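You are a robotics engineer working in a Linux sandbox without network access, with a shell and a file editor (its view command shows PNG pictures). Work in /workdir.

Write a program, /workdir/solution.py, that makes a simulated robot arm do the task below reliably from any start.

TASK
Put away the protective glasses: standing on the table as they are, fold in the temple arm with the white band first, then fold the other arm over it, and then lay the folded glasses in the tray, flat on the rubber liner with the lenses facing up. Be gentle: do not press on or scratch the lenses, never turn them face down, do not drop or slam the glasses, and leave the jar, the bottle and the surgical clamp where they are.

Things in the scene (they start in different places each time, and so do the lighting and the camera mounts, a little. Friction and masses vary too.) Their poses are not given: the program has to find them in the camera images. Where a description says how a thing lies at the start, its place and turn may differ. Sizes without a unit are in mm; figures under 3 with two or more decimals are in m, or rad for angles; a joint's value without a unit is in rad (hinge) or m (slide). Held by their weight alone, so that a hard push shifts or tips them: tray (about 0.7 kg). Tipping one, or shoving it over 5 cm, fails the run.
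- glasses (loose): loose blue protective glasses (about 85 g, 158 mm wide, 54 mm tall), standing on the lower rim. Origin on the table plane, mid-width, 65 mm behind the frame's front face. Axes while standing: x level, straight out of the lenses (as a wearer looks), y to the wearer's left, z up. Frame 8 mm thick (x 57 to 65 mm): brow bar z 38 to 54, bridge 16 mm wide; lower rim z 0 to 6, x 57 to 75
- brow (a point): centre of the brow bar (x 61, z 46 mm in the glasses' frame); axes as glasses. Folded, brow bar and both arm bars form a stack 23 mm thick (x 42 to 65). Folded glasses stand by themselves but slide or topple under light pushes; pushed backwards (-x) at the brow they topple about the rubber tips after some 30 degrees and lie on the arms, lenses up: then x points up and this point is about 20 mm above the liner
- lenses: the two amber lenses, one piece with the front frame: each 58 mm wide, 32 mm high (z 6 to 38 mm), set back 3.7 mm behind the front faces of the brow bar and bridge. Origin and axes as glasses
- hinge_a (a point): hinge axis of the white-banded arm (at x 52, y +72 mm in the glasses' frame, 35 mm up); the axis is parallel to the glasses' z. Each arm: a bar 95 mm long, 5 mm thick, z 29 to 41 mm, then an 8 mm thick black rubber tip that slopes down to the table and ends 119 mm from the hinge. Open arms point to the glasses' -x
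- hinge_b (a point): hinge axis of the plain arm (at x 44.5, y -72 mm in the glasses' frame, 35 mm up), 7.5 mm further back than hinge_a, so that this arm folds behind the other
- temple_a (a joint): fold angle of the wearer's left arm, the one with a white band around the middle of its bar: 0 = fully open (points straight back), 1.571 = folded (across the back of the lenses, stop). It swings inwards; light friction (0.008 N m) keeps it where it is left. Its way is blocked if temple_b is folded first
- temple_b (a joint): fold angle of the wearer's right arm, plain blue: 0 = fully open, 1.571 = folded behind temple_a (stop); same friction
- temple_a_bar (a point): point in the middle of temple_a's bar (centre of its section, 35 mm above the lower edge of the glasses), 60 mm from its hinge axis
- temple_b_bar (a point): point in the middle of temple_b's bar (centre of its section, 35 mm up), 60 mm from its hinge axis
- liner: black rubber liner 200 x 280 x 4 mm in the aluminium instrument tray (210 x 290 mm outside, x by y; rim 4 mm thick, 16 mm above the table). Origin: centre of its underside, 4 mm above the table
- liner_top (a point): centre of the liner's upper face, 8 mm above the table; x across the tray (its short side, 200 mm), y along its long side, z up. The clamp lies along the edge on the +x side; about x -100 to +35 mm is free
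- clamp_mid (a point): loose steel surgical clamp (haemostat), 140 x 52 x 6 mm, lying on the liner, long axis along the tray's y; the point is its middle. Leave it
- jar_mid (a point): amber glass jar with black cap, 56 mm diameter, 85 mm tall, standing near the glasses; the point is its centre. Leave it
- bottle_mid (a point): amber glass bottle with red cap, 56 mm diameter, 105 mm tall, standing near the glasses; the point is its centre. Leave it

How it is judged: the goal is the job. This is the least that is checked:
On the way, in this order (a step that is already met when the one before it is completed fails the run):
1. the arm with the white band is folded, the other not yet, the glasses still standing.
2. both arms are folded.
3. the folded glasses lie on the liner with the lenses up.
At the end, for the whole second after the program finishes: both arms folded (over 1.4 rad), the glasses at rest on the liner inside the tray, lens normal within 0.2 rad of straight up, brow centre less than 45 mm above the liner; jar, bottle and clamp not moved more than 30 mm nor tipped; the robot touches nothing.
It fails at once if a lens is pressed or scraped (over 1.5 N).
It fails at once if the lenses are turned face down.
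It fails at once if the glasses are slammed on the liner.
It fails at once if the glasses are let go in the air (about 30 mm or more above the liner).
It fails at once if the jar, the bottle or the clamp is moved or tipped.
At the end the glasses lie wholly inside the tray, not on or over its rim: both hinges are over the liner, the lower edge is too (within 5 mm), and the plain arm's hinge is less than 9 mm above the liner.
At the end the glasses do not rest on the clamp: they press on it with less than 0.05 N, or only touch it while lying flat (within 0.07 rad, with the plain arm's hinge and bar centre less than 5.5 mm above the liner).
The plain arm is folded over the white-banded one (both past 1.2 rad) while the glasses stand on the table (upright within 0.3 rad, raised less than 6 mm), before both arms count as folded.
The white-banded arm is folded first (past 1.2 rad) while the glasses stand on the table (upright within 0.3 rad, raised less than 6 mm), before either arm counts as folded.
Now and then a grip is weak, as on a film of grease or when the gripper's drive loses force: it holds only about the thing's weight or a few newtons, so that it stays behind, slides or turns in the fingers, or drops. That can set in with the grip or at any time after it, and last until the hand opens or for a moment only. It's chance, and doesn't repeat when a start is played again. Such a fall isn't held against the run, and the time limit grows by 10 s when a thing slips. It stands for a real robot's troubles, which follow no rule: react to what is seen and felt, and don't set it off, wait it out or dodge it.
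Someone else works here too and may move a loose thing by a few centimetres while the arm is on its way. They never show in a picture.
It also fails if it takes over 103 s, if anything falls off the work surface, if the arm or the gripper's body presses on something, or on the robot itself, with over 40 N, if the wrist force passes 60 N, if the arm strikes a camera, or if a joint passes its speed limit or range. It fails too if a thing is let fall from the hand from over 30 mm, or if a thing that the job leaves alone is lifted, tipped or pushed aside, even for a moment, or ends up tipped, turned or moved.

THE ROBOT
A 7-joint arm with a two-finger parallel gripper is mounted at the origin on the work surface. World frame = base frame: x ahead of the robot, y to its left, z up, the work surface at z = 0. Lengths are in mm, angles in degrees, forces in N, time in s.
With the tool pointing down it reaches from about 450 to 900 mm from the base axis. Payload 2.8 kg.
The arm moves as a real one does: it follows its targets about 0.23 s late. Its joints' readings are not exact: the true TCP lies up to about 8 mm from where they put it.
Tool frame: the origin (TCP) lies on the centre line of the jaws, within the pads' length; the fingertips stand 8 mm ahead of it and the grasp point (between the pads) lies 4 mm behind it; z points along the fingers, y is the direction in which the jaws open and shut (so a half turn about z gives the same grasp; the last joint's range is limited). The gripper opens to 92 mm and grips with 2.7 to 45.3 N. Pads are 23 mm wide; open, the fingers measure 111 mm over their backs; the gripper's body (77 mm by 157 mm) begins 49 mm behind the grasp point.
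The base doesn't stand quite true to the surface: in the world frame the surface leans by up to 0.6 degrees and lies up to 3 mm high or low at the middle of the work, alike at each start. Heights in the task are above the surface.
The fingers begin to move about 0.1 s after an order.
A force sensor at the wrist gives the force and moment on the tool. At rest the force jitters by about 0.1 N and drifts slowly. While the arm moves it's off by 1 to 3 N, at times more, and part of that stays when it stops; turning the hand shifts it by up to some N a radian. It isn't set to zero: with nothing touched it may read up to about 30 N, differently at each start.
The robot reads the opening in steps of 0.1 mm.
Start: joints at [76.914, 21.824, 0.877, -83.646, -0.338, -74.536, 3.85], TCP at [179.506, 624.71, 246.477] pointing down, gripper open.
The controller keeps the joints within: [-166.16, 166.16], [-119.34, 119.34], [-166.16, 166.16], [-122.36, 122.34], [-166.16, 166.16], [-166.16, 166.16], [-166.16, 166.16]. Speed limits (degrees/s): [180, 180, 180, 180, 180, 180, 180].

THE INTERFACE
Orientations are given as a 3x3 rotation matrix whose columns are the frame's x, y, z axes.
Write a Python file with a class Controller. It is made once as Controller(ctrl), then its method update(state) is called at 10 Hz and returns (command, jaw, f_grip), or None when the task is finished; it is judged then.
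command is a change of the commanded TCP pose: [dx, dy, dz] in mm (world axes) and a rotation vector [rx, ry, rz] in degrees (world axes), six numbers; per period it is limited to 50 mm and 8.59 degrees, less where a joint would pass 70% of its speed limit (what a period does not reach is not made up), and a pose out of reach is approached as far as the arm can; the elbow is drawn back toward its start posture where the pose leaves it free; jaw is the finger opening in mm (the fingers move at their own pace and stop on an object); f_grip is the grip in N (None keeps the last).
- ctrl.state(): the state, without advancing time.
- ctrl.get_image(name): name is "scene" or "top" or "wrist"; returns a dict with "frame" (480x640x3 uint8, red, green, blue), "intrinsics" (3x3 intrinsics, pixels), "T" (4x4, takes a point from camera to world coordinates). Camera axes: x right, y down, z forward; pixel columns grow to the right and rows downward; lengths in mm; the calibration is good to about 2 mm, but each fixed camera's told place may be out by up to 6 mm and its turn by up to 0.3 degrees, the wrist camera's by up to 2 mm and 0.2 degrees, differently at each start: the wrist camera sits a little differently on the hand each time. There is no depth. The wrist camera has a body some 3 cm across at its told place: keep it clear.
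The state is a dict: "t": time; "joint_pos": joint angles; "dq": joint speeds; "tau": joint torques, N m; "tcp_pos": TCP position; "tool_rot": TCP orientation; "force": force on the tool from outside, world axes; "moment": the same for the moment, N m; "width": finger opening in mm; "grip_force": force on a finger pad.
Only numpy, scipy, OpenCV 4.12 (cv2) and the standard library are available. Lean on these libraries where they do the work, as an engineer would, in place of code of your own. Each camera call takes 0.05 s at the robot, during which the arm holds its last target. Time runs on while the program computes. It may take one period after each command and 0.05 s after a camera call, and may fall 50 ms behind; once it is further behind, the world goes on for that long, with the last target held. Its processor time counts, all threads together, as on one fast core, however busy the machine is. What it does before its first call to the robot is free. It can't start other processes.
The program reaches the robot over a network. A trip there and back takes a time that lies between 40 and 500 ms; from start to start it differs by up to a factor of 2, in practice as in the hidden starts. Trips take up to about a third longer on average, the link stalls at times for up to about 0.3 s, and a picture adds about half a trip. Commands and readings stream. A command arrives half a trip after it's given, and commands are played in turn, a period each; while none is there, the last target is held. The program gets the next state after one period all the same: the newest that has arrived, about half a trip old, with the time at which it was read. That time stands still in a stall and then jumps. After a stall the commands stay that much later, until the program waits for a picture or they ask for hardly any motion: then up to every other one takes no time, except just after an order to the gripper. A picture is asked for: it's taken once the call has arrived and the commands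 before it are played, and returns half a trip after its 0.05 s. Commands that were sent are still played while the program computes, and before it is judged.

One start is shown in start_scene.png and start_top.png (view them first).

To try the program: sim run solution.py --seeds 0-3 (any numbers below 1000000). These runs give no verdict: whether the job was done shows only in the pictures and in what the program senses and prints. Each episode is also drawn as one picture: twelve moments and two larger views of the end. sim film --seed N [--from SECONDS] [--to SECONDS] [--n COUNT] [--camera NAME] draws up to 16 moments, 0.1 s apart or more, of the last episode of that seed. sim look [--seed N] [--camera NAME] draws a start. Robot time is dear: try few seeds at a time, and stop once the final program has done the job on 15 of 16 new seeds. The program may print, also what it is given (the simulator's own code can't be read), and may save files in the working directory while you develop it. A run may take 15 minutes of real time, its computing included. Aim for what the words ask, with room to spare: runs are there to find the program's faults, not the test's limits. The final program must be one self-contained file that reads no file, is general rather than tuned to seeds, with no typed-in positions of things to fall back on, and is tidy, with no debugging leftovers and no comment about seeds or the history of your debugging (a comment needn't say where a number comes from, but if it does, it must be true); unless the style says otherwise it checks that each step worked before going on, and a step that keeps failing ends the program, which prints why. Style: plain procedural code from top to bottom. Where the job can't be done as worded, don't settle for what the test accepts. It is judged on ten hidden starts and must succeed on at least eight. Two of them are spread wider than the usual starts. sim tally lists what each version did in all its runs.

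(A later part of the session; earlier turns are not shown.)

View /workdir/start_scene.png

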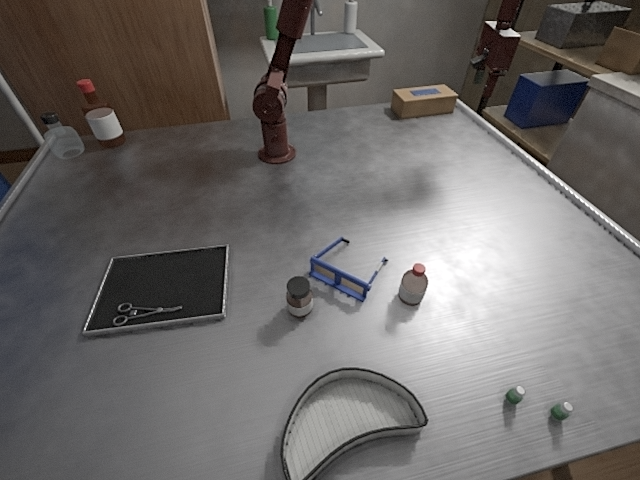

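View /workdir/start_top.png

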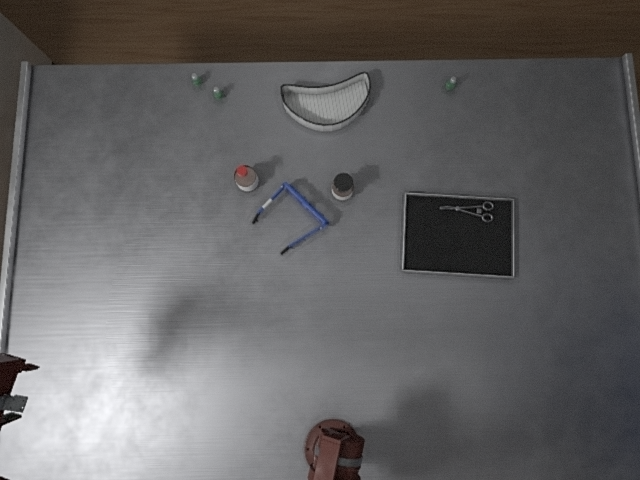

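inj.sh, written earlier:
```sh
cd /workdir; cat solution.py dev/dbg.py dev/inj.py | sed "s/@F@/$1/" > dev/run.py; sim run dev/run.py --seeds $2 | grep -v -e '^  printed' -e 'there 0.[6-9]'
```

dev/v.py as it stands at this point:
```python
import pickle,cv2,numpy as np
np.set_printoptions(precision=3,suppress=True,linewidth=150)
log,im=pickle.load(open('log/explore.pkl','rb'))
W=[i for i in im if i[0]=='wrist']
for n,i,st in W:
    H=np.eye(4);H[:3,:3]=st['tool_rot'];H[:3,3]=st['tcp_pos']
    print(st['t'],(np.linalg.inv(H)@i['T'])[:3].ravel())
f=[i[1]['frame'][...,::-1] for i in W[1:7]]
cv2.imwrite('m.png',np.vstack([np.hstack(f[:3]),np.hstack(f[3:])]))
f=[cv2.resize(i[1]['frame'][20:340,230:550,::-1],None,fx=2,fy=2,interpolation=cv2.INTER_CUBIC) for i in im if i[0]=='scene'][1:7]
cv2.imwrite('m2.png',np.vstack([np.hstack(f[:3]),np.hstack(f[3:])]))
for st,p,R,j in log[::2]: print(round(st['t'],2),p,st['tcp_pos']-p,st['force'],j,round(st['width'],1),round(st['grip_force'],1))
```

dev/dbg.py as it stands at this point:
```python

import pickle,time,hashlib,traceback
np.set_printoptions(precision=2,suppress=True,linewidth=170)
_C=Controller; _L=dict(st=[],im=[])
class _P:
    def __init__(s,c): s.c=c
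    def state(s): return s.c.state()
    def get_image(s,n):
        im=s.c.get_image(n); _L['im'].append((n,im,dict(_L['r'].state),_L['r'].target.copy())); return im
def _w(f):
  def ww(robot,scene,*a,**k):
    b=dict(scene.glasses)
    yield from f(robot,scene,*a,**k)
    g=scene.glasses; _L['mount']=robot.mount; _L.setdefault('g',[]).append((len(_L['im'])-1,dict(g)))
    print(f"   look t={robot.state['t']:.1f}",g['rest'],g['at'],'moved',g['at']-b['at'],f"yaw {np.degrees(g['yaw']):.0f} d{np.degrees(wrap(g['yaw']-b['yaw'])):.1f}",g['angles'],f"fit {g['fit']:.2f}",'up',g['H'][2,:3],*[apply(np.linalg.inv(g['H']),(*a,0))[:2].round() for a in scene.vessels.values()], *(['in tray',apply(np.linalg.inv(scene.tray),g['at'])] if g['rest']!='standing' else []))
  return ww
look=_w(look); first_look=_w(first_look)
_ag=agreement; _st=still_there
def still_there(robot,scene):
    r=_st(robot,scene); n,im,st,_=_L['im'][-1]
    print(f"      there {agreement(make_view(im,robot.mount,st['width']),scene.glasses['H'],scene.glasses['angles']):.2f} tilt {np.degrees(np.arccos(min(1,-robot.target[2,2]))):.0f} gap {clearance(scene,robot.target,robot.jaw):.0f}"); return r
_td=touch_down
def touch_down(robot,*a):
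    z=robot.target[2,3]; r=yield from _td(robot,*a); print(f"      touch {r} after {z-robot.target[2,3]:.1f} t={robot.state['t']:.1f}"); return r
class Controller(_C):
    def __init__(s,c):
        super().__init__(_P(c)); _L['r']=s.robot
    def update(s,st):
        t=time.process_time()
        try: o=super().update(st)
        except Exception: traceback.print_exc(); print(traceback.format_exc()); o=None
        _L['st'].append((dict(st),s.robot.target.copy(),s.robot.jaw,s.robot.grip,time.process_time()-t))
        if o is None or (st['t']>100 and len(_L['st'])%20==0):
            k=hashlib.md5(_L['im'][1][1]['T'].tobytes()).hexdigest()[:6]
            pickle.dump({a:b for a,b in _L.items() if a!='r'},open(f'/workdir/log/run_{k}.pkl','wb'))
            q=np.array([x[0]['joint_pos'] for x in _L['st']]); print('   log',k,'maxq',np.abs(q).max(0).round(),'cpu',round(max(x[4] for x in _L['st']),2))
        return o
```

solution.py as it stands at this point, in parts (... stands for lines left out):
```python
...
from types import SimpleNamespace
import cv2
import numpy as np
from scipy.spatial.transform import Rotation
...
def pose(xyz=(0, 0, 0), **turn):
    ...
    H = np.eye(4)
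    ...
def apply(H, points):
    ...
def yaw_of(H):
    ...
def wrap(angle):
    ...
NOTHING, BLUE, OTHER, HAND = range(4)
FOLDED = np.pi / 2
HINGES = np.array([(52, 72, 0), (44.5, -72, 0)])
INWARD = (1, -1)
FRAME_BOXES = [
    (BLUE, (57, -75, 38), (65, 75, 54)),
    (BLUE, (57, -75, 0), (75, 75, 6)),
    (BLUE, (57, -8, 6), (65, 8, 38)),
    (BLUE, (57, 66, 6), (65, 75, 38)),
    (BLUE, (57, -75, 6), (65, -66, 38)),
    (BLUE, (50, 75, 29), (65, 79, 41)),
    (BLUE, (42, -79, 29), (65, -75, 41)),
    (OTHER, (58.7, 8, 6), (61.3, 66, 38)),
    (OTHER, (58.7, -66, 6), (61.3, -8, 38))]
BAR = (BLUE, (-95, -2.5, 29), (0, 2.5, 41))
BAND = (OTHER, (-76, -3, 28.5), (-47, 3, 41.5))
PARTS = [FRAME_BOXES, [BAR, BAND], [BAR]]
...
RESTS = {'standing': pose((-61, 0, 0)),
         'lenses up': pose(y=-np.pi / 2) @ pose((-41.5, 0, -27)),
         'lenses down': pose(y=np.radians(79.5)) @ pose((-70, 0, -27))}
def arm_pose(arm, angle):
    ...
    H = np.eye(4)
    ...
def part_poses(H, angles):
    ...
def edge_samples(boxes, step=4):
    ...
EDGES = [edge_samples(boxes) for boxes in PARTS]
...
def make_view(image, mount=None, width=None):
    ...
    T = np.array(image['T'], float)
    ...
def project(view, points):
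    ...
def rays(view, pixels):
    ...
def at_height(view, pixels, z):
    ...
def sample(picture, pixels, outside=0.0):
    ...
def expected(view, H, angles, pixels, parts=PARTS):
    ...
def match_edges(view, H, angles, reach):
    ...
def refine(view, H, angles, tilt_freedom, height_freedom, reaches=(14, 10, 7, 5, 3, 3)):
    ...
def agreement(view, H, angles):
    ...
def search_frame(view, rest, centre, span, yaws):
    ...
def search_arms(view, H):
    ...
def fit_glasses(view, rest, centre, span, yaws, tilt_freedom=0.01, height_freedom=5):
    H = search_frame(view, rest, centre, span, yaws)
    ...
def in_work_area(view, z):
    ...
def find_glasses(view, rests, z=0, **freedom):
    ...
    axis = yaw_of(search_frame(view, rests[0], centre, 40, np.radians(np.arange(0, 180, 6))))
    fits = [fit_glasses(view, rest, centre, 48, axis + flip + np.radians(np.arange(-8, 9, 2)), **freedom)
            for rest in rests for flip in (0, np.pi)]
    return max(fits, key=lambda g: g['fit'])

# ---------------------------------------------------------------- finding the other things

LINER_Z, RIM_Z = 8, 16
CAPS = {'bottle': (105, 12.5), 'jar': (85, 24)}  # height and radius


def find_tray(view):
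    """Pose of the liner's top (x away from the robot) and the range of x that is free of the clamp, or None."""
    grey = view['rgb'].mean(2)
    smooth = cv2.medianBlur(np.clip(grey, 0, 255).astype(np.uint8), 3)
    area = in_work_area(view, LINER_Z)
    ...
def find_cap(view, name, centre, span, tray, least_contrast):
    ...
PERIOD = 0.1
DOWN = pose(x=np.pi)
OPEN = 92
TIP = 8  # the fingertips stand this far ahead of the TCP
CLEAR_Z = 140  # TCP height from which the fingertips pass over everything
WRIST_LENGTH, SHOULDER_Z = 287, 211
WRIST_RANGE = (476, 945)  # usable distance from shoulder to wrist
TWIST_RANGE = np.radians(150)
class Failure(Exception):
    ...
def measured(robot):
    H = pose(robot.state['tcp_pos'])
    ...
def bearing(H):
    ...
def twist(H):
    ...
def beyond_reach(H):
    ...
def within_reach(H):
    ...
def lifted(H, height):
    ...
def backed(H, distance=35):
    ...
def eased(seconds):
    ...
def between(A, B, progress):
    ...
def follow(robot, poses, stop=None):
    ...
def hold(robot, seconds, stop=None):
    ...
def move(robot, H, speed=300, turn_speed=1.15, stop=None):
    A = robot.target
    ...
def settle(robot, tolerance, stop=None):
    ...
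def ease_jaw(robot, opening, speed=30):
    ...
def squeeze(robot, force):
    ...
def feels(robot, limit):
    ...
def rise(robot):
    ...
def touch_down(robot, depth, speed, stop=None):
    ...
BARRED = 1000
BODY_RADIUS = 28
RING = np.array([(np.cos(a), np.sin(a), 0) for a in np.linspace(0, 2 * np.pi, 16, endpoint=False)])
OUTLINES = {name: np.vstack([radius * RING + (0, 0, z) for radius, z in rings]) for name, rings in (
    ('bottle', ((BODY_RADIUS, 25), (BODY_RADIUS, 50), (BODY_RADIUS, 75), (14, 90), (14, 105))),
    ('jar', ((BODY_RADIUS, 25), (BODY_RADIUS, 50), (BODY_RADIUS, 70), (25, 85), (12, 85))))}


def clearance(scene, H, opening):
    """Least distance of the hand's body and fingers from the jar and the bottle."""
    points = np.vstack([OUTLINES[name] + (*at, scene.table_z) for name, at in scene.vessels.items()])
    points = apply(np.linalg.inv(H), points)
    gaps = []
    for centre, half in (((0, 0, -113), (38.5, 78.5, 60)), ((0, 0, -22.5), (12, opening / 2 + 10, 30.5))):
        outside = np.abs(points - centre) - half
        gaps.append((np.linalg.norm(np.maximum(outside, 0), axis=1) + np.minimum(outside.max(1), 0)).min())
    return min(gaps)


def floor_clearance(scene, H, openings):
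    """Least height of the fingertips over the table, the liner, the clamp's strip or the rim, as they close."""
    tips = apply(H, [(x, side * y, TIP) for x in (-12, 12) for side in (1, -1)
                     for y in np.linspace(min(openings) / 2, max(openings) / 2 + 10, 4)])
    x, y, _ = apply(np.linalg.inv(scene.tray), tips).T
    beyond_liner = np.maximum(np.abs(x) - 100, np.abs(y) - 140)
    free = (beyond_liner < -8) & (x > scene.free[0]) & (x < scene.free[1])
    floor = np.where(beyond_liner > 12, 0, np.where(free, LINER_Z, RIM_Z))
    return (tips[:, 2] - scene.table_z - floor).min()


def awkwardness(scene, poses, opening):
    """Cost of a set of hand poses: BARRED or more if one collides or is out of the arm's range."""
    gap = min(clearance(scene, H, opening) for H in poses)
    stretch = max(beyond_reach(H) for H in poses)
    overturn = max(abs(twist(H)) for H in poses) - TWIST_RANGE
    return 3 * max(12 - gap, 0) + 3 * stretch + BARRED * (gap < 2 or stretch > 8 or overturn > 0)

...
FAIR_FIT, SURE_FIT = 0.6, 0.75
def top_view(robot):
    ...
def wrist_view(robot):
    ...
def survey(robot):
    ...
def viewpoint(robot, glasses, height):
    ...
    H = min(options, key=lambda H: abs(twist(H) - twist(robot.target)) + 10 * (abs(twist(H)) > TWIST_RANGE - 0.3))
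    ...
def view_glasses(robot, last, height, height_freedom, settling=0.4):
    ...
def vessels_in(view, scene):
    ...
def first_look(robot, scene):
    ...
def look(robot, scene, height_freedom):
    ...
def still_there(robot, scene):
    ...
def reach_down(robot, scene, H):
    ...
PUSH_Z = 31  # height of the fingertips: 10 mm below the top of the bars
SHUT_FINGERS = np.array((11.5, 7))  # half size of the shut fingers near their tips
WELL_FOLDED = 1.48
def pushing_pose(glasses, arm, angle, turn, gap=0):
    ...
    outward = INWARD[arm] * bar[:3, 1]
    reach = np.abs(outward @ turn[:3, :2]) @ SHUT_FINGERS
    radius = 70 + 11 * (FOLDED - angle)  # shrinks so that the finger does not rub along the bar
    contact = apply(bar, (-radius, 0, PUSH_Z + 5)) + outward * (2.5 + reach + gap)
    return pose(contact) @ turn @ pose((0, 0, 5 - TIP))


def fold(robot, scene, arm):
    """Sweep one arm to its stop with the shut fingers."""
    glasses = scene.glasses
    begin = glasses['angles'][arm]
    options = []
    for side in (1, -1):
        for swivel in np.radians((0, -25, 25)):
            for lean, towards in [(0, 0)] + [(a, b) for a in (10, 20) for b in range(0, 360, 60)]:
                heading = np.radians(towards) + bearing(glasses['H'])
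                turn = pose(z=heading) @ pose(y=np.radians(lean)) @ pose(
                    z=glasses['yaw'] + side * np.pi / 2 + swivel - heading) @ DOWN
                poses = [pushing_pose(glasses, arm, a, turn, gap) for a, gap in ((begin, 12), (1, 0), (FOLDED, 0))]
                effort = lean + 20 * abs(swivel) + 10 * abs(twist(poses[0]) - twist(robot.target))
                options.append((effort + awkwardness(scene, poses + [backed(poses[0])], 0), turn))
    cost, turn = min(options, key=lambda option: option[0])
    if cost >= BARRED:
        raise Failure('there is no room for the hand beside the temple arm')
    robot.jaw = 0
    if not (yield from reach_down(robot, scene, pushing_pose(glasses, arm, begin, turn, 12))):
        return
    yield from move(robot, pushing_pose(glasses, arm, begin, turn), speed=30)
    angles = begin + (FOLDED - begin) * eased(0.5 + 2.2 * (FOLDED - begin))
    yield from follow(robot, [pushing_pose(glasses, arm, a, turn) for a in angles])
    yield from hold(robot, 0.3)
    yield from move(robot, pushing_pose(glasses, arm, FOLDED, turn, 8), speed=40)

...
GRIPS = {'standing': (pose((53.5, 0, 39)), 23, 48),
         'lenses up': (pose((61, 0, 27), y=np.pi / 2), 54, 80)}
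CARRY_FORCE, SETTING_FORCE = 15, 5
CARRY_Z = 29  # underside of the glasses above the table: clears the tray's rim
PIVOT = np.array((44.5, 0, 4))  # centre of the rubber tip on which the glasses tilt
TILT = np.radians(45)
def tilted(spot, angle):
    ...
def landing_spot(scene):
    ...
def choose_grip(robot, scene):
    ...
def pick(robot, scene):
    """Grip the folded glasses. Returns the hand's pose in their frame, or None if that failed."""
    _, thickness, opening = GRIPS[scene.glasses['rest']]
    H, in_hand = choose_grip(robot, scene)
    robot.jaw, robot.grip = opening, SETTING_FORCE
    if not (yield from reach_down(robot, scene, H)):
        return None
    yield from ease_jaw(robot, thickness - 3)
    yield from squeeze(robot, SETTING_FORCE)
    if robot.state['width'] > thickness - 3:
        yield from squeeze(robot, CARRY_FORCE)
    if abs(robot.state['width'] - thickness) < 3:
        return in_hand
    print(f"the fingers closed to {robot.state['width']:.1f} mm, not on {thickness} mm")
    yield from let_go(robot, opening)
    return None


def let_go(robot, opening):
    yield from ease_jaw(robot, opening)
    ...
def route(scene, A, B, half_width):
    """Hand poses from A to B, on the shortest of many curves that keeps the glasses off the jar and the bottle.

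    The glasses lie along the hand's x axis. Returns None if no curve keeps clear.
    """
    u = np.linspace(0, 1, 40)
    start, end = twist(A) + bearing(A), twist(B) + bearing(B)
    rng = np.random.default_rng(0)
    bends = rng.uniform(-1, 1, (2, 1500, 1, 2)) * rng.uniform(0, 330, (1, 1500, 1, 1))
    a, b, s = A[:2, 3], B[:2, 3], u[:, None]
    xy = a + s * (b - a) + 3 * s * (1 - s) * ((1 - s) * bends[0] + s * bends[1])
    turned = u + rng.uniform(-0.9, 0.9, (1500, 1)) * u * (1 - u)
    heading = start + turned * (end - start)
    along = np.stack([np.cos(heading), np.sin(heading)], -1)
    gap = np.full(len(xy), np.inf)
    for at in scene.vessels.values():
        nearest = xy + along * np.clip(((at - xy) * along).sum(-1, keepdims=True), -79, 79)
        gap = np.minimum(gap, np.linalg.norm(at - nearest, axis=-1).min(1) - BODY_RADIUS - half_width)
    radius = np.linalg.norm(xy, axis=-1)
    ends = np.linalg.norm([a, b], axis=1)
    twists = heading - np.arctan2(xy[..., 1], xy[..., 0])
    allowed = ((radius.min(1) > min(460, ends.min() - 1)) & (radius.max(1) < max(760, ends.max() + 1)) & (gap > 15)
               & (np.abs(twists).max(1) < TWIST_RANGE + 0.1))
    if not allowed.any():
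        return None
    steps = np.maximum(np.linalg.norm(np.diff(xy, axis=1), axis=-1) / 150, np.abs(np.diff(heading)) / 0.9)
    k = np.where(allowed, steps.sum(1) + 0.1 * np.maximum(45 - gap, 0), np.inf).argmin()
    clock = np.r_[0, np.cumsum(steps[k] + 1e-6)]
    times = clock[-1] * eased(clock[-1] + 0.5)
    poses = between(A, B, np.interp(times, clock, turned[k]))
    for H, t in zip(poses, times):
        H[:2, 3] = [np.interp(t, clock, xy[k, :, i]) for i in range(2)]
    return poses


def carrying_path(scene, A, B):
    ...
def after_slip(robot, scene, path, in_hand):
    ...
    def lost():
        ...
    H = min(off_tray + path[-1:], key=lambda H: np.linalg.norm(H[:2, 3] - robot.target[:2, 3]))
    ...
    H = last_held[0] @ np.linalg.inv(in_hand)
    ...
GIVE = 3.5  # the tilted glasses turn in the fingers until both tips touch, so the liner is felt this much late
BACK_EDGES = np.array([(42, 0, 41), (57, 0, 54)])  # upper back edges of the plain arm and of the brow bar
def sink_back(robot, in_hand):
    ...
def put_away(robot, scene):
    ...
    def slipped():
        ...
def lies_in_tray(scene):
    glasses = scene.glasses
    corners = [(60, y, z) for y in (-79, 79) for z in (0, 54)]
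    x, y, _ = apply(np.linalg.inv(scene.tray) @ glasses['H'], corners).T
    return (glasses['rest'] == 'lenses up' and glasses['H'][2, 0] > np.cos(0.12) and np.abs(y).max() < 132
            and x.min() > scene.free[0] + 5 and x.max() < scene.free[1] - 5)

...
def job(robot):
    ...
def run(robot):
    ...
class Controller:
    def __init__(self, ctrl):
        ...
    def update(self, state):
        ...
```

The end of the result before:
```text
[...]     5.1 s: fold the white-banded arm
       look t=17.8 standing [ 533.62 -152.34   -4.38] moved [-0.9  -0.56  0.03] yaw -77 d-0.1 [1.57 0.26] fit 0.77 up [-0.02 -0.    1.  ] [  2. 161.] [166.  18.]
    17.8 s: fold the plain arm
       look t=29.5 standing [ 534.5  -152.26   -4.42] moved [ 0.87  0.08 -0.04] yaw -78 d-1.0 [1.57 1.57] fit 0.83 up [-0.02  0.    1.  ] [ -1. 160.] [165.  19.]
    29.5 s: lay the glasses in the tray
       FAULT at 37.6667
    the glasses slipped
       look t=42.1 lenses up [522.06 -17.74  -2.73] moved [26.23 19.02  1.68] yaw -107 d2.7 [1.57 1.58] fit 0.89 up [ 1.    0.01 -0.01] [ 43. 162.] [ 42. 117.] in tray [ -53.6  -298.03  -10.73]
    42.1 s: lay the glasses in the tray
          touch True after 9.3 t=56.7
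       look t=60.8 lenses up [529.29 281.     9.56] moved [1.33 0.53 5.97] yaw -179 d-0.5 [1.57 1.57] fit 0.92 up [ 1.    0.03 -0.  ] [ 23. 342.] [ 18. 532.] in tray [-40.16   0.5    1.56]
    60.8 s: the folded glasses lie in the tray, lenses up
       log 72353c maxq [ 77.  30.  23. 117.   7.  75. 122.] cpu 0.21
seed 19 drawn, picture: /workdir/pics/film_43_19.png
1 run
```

```bash
cd /workdir; python3 - <<'E'
s=open('solution.py').read()
def cut(a,b,new):
    global s
    i=s.index(a); j=s.index(b,i); s=s[:i]+new+s[j:]
def rep(a,b):
    global s
    assert s.count(a)==1,a
    s=s.replace(a,b)
rep('''def fold(robot, scene, arm):
    """Sweep one arm to its stop with the shut fingers."""
''','''def choose_push(robot, scene, arm):
    """The hand's orientation for folding an arm: upright, unless room or reach ask for a swivel or a lean."""
''')
rep('''beside the temple arm')
''','''beside the temple arm')
    return turn


def fold(robot, scene, arm):
    """Sweep one arm to its stop with the shut fingers."""
    glasses, turn = scene.glasses, choose_push(robot, scene, arm)
    begin = glasses['angles'][arm]
''')
rep('''not on {thickness} mm")
''','''not on {thickness} mm")
    downhill = (scene.glasses['H'] @ np.linalg.inv(RESTS[scene.glasses['rest']]))[:2, 2]
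    if np.linalg.norm(downhill) > 0.15:  # propped on something: slide them off it
        off = pose((*(35 * downhill / np.linalg.norm(downhill)), 2)) @ H
        if awkwardness(scene, [off], opening) < 10 and floor_clearance(scene, off, (thickness, opening)) > 0:
            yield from move(robot, off, speed=25)
''')
rep('''    ends = np.linalg.norm([a, b], axis=1)
    twists = heading - np.arctan2(xy[..., 1], xy[..., 0])
    allowed = ((radius.min(1) > min(460, ends.min() - 1)) & (radius.max(1) < max(760, ends.max() + 1)) & (gap > 15)
               & (np.abs(twists).max(1) < TWIST_RANGE + 0.1))
''','''    twists = heading - np.arctan2(xy[..., 1], xy[..., 0])
    outermost = radius + 79 * np.abs(np.cos(twists))
    allowed = ((gap > 15) & (np.abs(twists).max(1) < TWIST_RANGE + 0.1)
               & (radius.min(1) > min(CARRY_RANGE[0], radius[0, [0, -1]].min() - 1))
               & (outermost.max(1) < max(CARRY_RANGE[1], outermost[0, [0, -1]].max() + 10)))
''')
rep("PIVOT = ","CARRY_RANGE = (460, 740)  # distance from the base within which the glasses are carried\nPIVOT = ")
open('solution.py','w').write(s)
E
cat > dev/mc.py <<'E'
import sys; sys.path.insert(0,'.')
from solution import *
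from collections import Counter
rng=np.random.default_rng(1)
for name,wide,mv in (('usual',1,0),('wide',1.5,0),('moved',1,45)):
  C=Counter()
  for it in range(120):
    sd=rng.choice([-1,1]); o=np.array([550+wide*rng.uniform(-60,60),sd*(240+wide*rng.uniform(-140,140)),0]); yaw=rng.uniform(-np.pi,np.pi); H=pose(o,z=yaw)
    v=[apply(H,(rng.uniform(158,178),rng.uniform(-50,50),0))[:2],apply(H,(rng.uniform(-45,30),rng.uniform(151,165),0))[:2]]; rng.shuffle(v)
    if mv: a=rng.uniform(0,6.28); H=pose((mv*np.cos(a)*rng.uniform(.6,1),mv*np.sin(a),0))@H@pose(z=rng.uniform(-.2,.2))
    ang=np.array([rng.uniform(0,.6),rng.uniform(0,.35)])
    P=np.vstack([apply(Q,e[0]) for Q,e in zip(part_poses(H,ang),EDGES)])[:,:2]
    if min(np.linalg.norm(P-q,axis=1).min() for q in v)<40: continue
    tray=pose((535+wide*rng.uniform(-120,120),-sd*(270+wide*rng.uniform(-80,80)),8),z=wide*rng.uniform(-.26,.26))
    g=dict(H=H,angles=ang,rest='standing',at=apply(H,(61,0,0)),yaw=yaw_of(H))
    sc=SimpleNamespace(glasses=g,tray=tray,free=(-100,35),vessels=dict(bottle=v[0],jar=v[1]),table_z=0)
    r=SimpleNamespace(target=pose((177,625,246),z=1.29)@DOWN); r.target=viewpoint(r,g,140); C['n']+=1
    try:
      for arm in (0,1):
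        t=choose_push(r,sc,arm); C['lean']+=t[2,2]>-.999
      G,ih=choose_grip(r,sc); C['roll']+=abs(ih[2,0])>.01; C['roll28']+=abs(ih[2,0])>.4; C['pitch']+=np.abs(np.linalg.inv(H)@G-ih).max()>.01
      spot=landing_spot(sc); over=within_reach(lifted(tilted(spot@pose((-50,0,0)),0)@ih,21)); down=tilted(spot,TILT)@ih
      C['down out of reach']+=beyond_reach(down)>0; C['overtwist']+=abs(twist(down))>TWIST_RANGE
      C['high']+=route(sc,lifted(G,29),over,22) is None
    except Failure as f: C[str(f)]+=1; print('  ',str(f),np.hypot(*g['at'][:2]).round(),[apply(np.linalg.inv(H),(*q,0))[:2].round() for q in v],ang.round(2))
  print(name,{k:int(x) for k,x in C.items()})
E
OMP_NUM_THREADS=1 python3 dev/mc.py;  bash dev/inj.sh rim 15 | tail -16
```

```text
usual {'n': 120, 'lean': 13, 'roll': 0, 'roll28': 0, 'pitch': 0, 'down out of reach': 0, 'overtwist': 0, 'high': 2}
wide {'n': 120, 'lean': 30, 'roll': 0, 'roll28': 0, 'pitch': 3, 'down out of reach': 0, 'overtwist': 0, 'high': 9}
   there is no room for the hand beside the temple arm 541.0 [array([139., -29.]), array([-28., 127.])] [0.11 0.27]
   there is no room for the hand to grip the glasses 616.0 [array([126.,  -3.]), array([-56., 177.])] [0.07 0.23]
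   there is no room for the hand to grip the glasses 546.0 [array([121.,   3.]), array([-15., 145.])] [0.28 0.31]
   there is no room for the hand beside the temple arm 656.0 [array([176.,   2.]), array([-16., 113.])] [0.16 0.31]
   there is no room for the hand to grip the glasses 625.0 [array([125.,   4.]), array([-18., 164.])] [0.28 0.2 ]
moved {'n': 110, 'lean': 84, 'roll': 19, 'roll28': 12, 'pitch': 18, 'down out of reach': 0, 'overtwist': 1, 'high': 16, 'there is no room for the hand beside the temple arm': 2, 'there is no room for the hand to grip the glasses': 3}
       FAULT at 39.0917
    the glasses slipped
       look t=44.6 lenses up [ 661.4  -157.19   12.47] moved [50.6  79.13 13.81] yaw 176 d-0.7 [1.57 1.57] fit 0.89 up [ 0.81  0.11 -0.57] [  45. -349.] [ -73. -324.] in tray [ 32.66 167.94   4.47]
    44.6 s: lay the glasses in the tray
    the fingers closed to 45.5 mm, not on 54 mm
       look t=58.4 lenses up [ 700.55 -156.17   10.86] moved [39.15  1.02 -1.6 ] yaw 176 d-0.2 [1.6  1.57] fit 0.87 up [ 0.85  0.1  -0.51] [  25. -345.] [ -80. -319.] in tray [ 71.61 171.96   2.86]
    58.4 s: lay the glasses in the tray
    the fingers closed to 42.0 mm, not on 54 mm
       look t=72.1 lenses up [ 736.   -165.08    3.58] moved [35.45 -8.9  -7.28] yaw 165 d-10.5 [1.58 1.5 ] fit 0.88 up [ 0.87  0.04 -0.5 ] [ -35. -327.] [-133. -264.] in tray [107.64 165.81  -4.42]
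    72.1 s: lay the glasses in the tray
          touch True after 16.6 t=88.4
       look t=92.3 lenses up [ 569.42 -320.84    6.53] moved [-5.16 -1.89 -0.12] yaw 175 d-0.9 [1.57 1.57] fit 0.90 up [1.   0.02 0.02] [  47. -521.] [  51. -491.] in tray [-46.5   -2.28  -1.47]
    92.3 s: the folded glasses lie in the tray, lenses up
       log 4e5d76 maxq [ 77.  55.  22. 103.   9.  96.  98.] cpu 0.24
seed 15 drawn, picture: /workdir/pics/film_44_15.png
1 run
```

```bash
cd /workdir; cat > dev/hb.py <<'E'
import sys,pickle; sys.path.insert(0,'.')
from solution import *
log,im=pickle.load(open('log/explore.pkl','rb')); out=[]
for n,i,st in im[3:]:
    if n!='scene': continue
    H=pose(st['tcp_pos']);H[:3,:3]=st['tool_rot']; w=st['width']/2; v=make_view(i); f=5
    o=cv2.resize(i['frame'][...,::-1],None,fx=f,fy=f,interpolation=cv2.INTER_CUBIC); o=cv2.convertScaleAbs(o,alpha=1.8)
    for col,b in (((0,255,255),(0,(-38.5,-78.5,-160),(38.5,78.5,-75))),((0,255,0),(0,(-15,-w-33,-75),(15,w+33,-53)))):
        for p in (project(v,apply(H,edge_samples([b],1.5)[0]))+.5)*f: cv2.circle(o,(int(p[0]),int(p[1])),0,col)
    c=(project(v,apply(H,(0,0,-80)))*f).astype(int); o=cv2.copyMakeBorder(o,400,400,400,400,0); out.append(o[c[1]+80:c[1]+720,c[0]+80:c[0]+720])
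cv2.imwrite('m.png',np.vstack([np.hstack(out[1:4]),np.hstack(out[4:7])]))
E
python3 dev/hb.py
```

View /workdir/m.png

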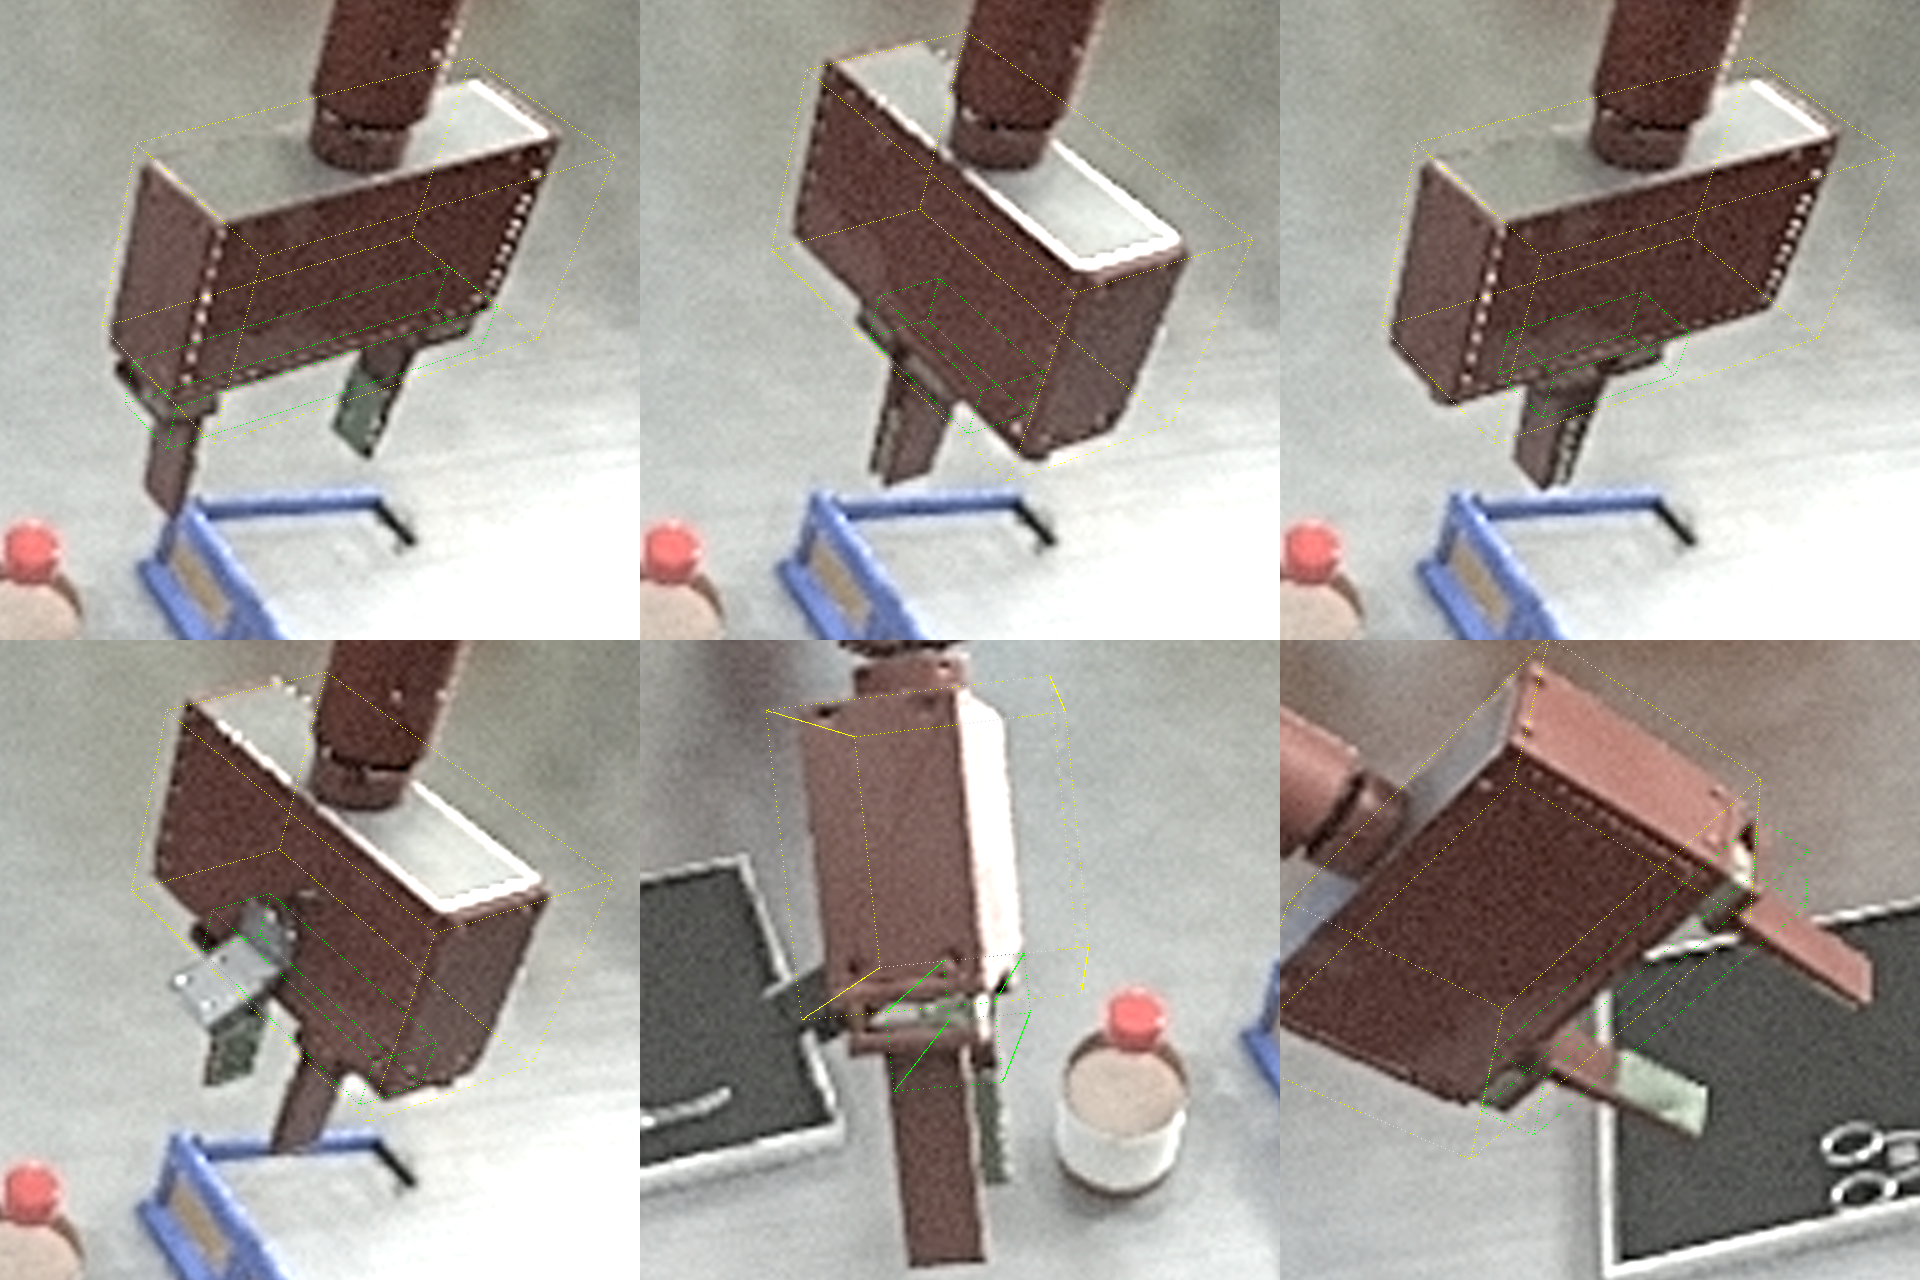

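```bash
cd /workdir; python3 - <<'E'
s=open('solution.py').read()
def cut(a,b,new):
    global s
    i=s.index(a); j=s.index(b,i); s=s[:i]+new+s[j:]
def rep(a,b):
    global s
    assert s.count(a)==1,a
    s=s.replace(a,b)
cut("def clearance(","def floor_clearance(",'''def clearance(scene, H, opening):
    """Least distance from the jar and the bottle: of the hand's parts, and of the box around its whole body."""
    points = np.vstack([OUTLINES[name] + (*at, scene.table_z) for name, at in scene.vessels.items()])
    points = apply(np.linalg.inv(H), points)
    fingers, slides = (12, opening / 2 + 10, TIP), (24, opening / 2 + 33, -53)
    housing, box = (38.5, 78.5, -70), (38.5, 78.5, -53)
    gaps = []
    for limits in (fingers, slides, housing, box):
        outside = np.c_[np.abs(points[:, :2]), points[:, 2]] - limits
        gaps.append((np.linalg.norm(np.maximum(outside, 0), axis=1) + np.minimum(outside.max(1), 0)).min())
    return min(gaps[:3]), gaps[3]


''')
rep("    gap = min(clearance(scene, H, opening) for H in poses)\n","    gap, box_gap = np.min([clearance(scene, H, opening) for H in poses], axis=0)\n")
rep("    return 3 * max(12 - gap, 0) + 3 * stretch + BARRED * (gap < 2 or stretch > 8 or overturn > 0)","    barred = gap < 2 or stretch > 8 or overturn > 0\n    return 3 * max(12 - gap, 0) + 3 * np.clip(8 - box_gap, 0, 15) + 3 * stretch + BARRED * barred")
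cut("    downhill = (scene","    yield from let_go(robot, opening)\n    return None",'''    off = pose(way_off_rim(scene)) @ H
    if awkwardness(scene, [off], opening) < 10:
        yield from move(robot, off, speed=30)
''')
rep("def pick(",'''def way_off_rim(scene):
    """The shift that slides the glasses off the tray's rim, to the side on which their middle is; or none."""
    corners = apply(np.linalg.inv(scene.tray) @ scene.glasses['H'], CORNERS)[:, :2]
    middle = corners.mean(0)
    axis = np.argmax(np.abs(middle) - LINER_HALF)
    beyond = corners[:, axis] * np.sign(middle[axis]) - LINER_HALF[axis]
    shift = max(20 - beyond.min(), 0) if beyond.mean() > 0 else min(-15 - beyond.max(), 0)
    return scene.tray[:3, axis] * np.sign(middle[axis]) * shift * (beyond.min() < 8 and beyond.max() > -3)


def pick(''')
rep("LINER_Z, RIM_Z = 8, 16\n","LINER_Z, RIM_Z = 8, 16\nLINER_HALF = np.array((100, 140))\n")
rep("PARTS = [","CORNERS = [(60, y, z) for y in (-79, 79) for z in (0, 54)]\nPARTS = [")
rep("""    corners = [(60, y, z) for y in (-79, 79) for z in (0, 54)]
    x, y, _ = apply(np.linalg.inv(scene.tray) @ glasses['H'], corners).T""","""    x, y, _ = apply(np.linalg.inv(scene.tray) @ glasses['H'], CORNERS).T""")
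rep("np.maximum(np.abs(x) - 100, np.abs(y) - 140)","(np.abs(np.c_[x, y]) - LINER_HALF).max(1)")
open('solution.py','w').write(s)
E
sed -i 's/gap {clearance(scene,robot.target,robot.jaw):.0f}/gap {np.round(clearance(scene,robot.target,robot.jaw))}/' dev/dbg.py
cat >> dev/inj.py <<'E'
if FAULT=='crowd':
    def _crowd(f,spot):
        def g(robot,scene,*a):
            old=dict(scene.vessels); scene.vessels['bottle']=apply(scene.glasses['H'],(*spot,0))[:2]
            r=f(robot,scene,*a); scene.vessels.update(old); return r
        return g
    choose_push=_crowd(choose_push,(5,128)); choose_grip=_crowd(choose_grip,(132,14))
E
sed -i "s/ -e 'there 0.\[6-9\]'//" dev/inj.sh
OMP_NUM_THREADS=1 python3 dev/mc.py;  bash dev/inj.sh rim 15 | tail -16 | grep -v there; bash dev/inj.sh crowd 0
```

```text
usual {'n': 120, 'lean': 5, 'roll': 0, 'roll28': 0, 'pitch': 0, 'down out of reach': 0, 'overtwist': 0, 'high': 2}
wide {'n': 120, 'lean': 20, 'roll': 0, 'roll28': 0, 'pitch': 1, 'down out of reach': 0, 'overtwist': 0, 'high': 9}
   there is no room for the hand beside the temple arm 541.0 [array([139., -29.]), array([-28., 127.])] [0.11 0.27]
   there is no room for the hand beside the temple arm 656.0 [array([176.,   2.]), array([-16., 113.])] [0.16 0.31]
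moved {'n': 110, 'lean': 52, 'roll': 12, 'roll28': 6, 'pitch': 22, 'down out of reach': 0, 'overtwist': 1, 'high': 17, 'there is no room for the hand beside the temple arm': 2}
       look t=28.5 standing [512.23 265.79  -1.24] moved [ 0.46 -0.15 -0.  ] yaw -129 d-0.1 [1.55 1.55] fit 0.88 up [-0.02 -0.    1.  ] [ 27. 157.] [162.   6.]
    28.5 s: lay the glasses in the tray
       FAULT at 39.4167
    the glasses slipped
       look t=45.1 lenses up [ 658.53 -171.65    8.47] moved [46.71 62.99  9.81] yaw 158 d-19.0 [1.57 1.47] fit 0.90 up [0.87 0.15 0.47] [ 146. -335.] [ 222. -249.] in tray [ 30.9  153.31   0.47]
    45.1 s: lay the glasses in the tray
          touch True after 13.3 t=59.8
       look t=64.1 lenses up [ 581.06 -319.66    7.1 ] moved [ 6.49 -0.71  0.44] yaw 176 d0.7 [1.57 1.57] fit 0.91 up [1.   0.04 0.04] [  53. -518.] [  60. -494.] in tray [-34.98  -0.21  -0.9 ]
    64.1 s: the folded glasses lie in the tray, lenses up
       log 4e5d76 maxq [ 77.  36.  22. 105.  14.  75. 117.] cpu 0.21
seed 15 drawn, picture: /workdir/pics/film_45_15.png
1 run
seed 0: ran (55.4 s, 0.12 s of it while the program computed)
  peaks (forces smoothed over 0.04 s; joint_speed as a share of its limit): {'wrist_N': 4.08, 'joint_speed': 0.24}
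       look t=4.0 standing [593.34 230.4   -2.01] moved [-0.78  8.33 -1.98] yaw -81 d0.5 [0.07 0.22] fit 0.90 up [-0.01 -0.    1.  ] [172. -20.] [-43. 163.]
    4.0 s: fold the white-banded arm
          there 0.68 tilt 20 gap [42. 64.]
          there 0.69 tilt 20 gap [33. 34.]
       look t=16.2 standing [592.66 229.73  -1.91] moved [-0.68 -0.67  0.1 ] yaw -81 d-0.2 [1.56 0.23] fit 0.77 up [-0.02 -0.01  1.  ] [171. -19.] [-44. 163.]
    16.2 s: fold the plain arm
          there 0.80 tilt 0 gap [131. 123.]
          there 0.73 tilt 0 gap [116. 112.]
       look t=28.1 standing [593.71 229.87  -1.94] moved [ 1.05  0.14 -0.03] yaw -82 d-0.7 [1.56 1.57] fit 0.80 up [-0.02  0.    1.  ] [171. -19.] [-46. 161.]
    28.1 s: lay the glasses in the tray
          there 0.79 tilt 7 gap [59. 47.]
          there 0.75 tilt 7 gap [36. 31.]
          touch True after 16.1 t=47.1
       look t=53.9 lenses up [ 432.33 -195.38    8.37] moved [0.94 1.42 2.38] yaw -170 d3.0 [1.57 1.57] fit 0.90 up [1.   0.03 0.01] [  40. -283.] [  45. -495.] in tray [-40.41 -26.7    0.37]
    53.9 s: the folded glasses lie in the tray, lenses up
       log eb5a5d maxq [ 77.  43.  29. 116.  14.  87.  75.] cpu 0.2
seed 0 drawn, picture: /workdir/pics/film_46_0.png
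1 run
```

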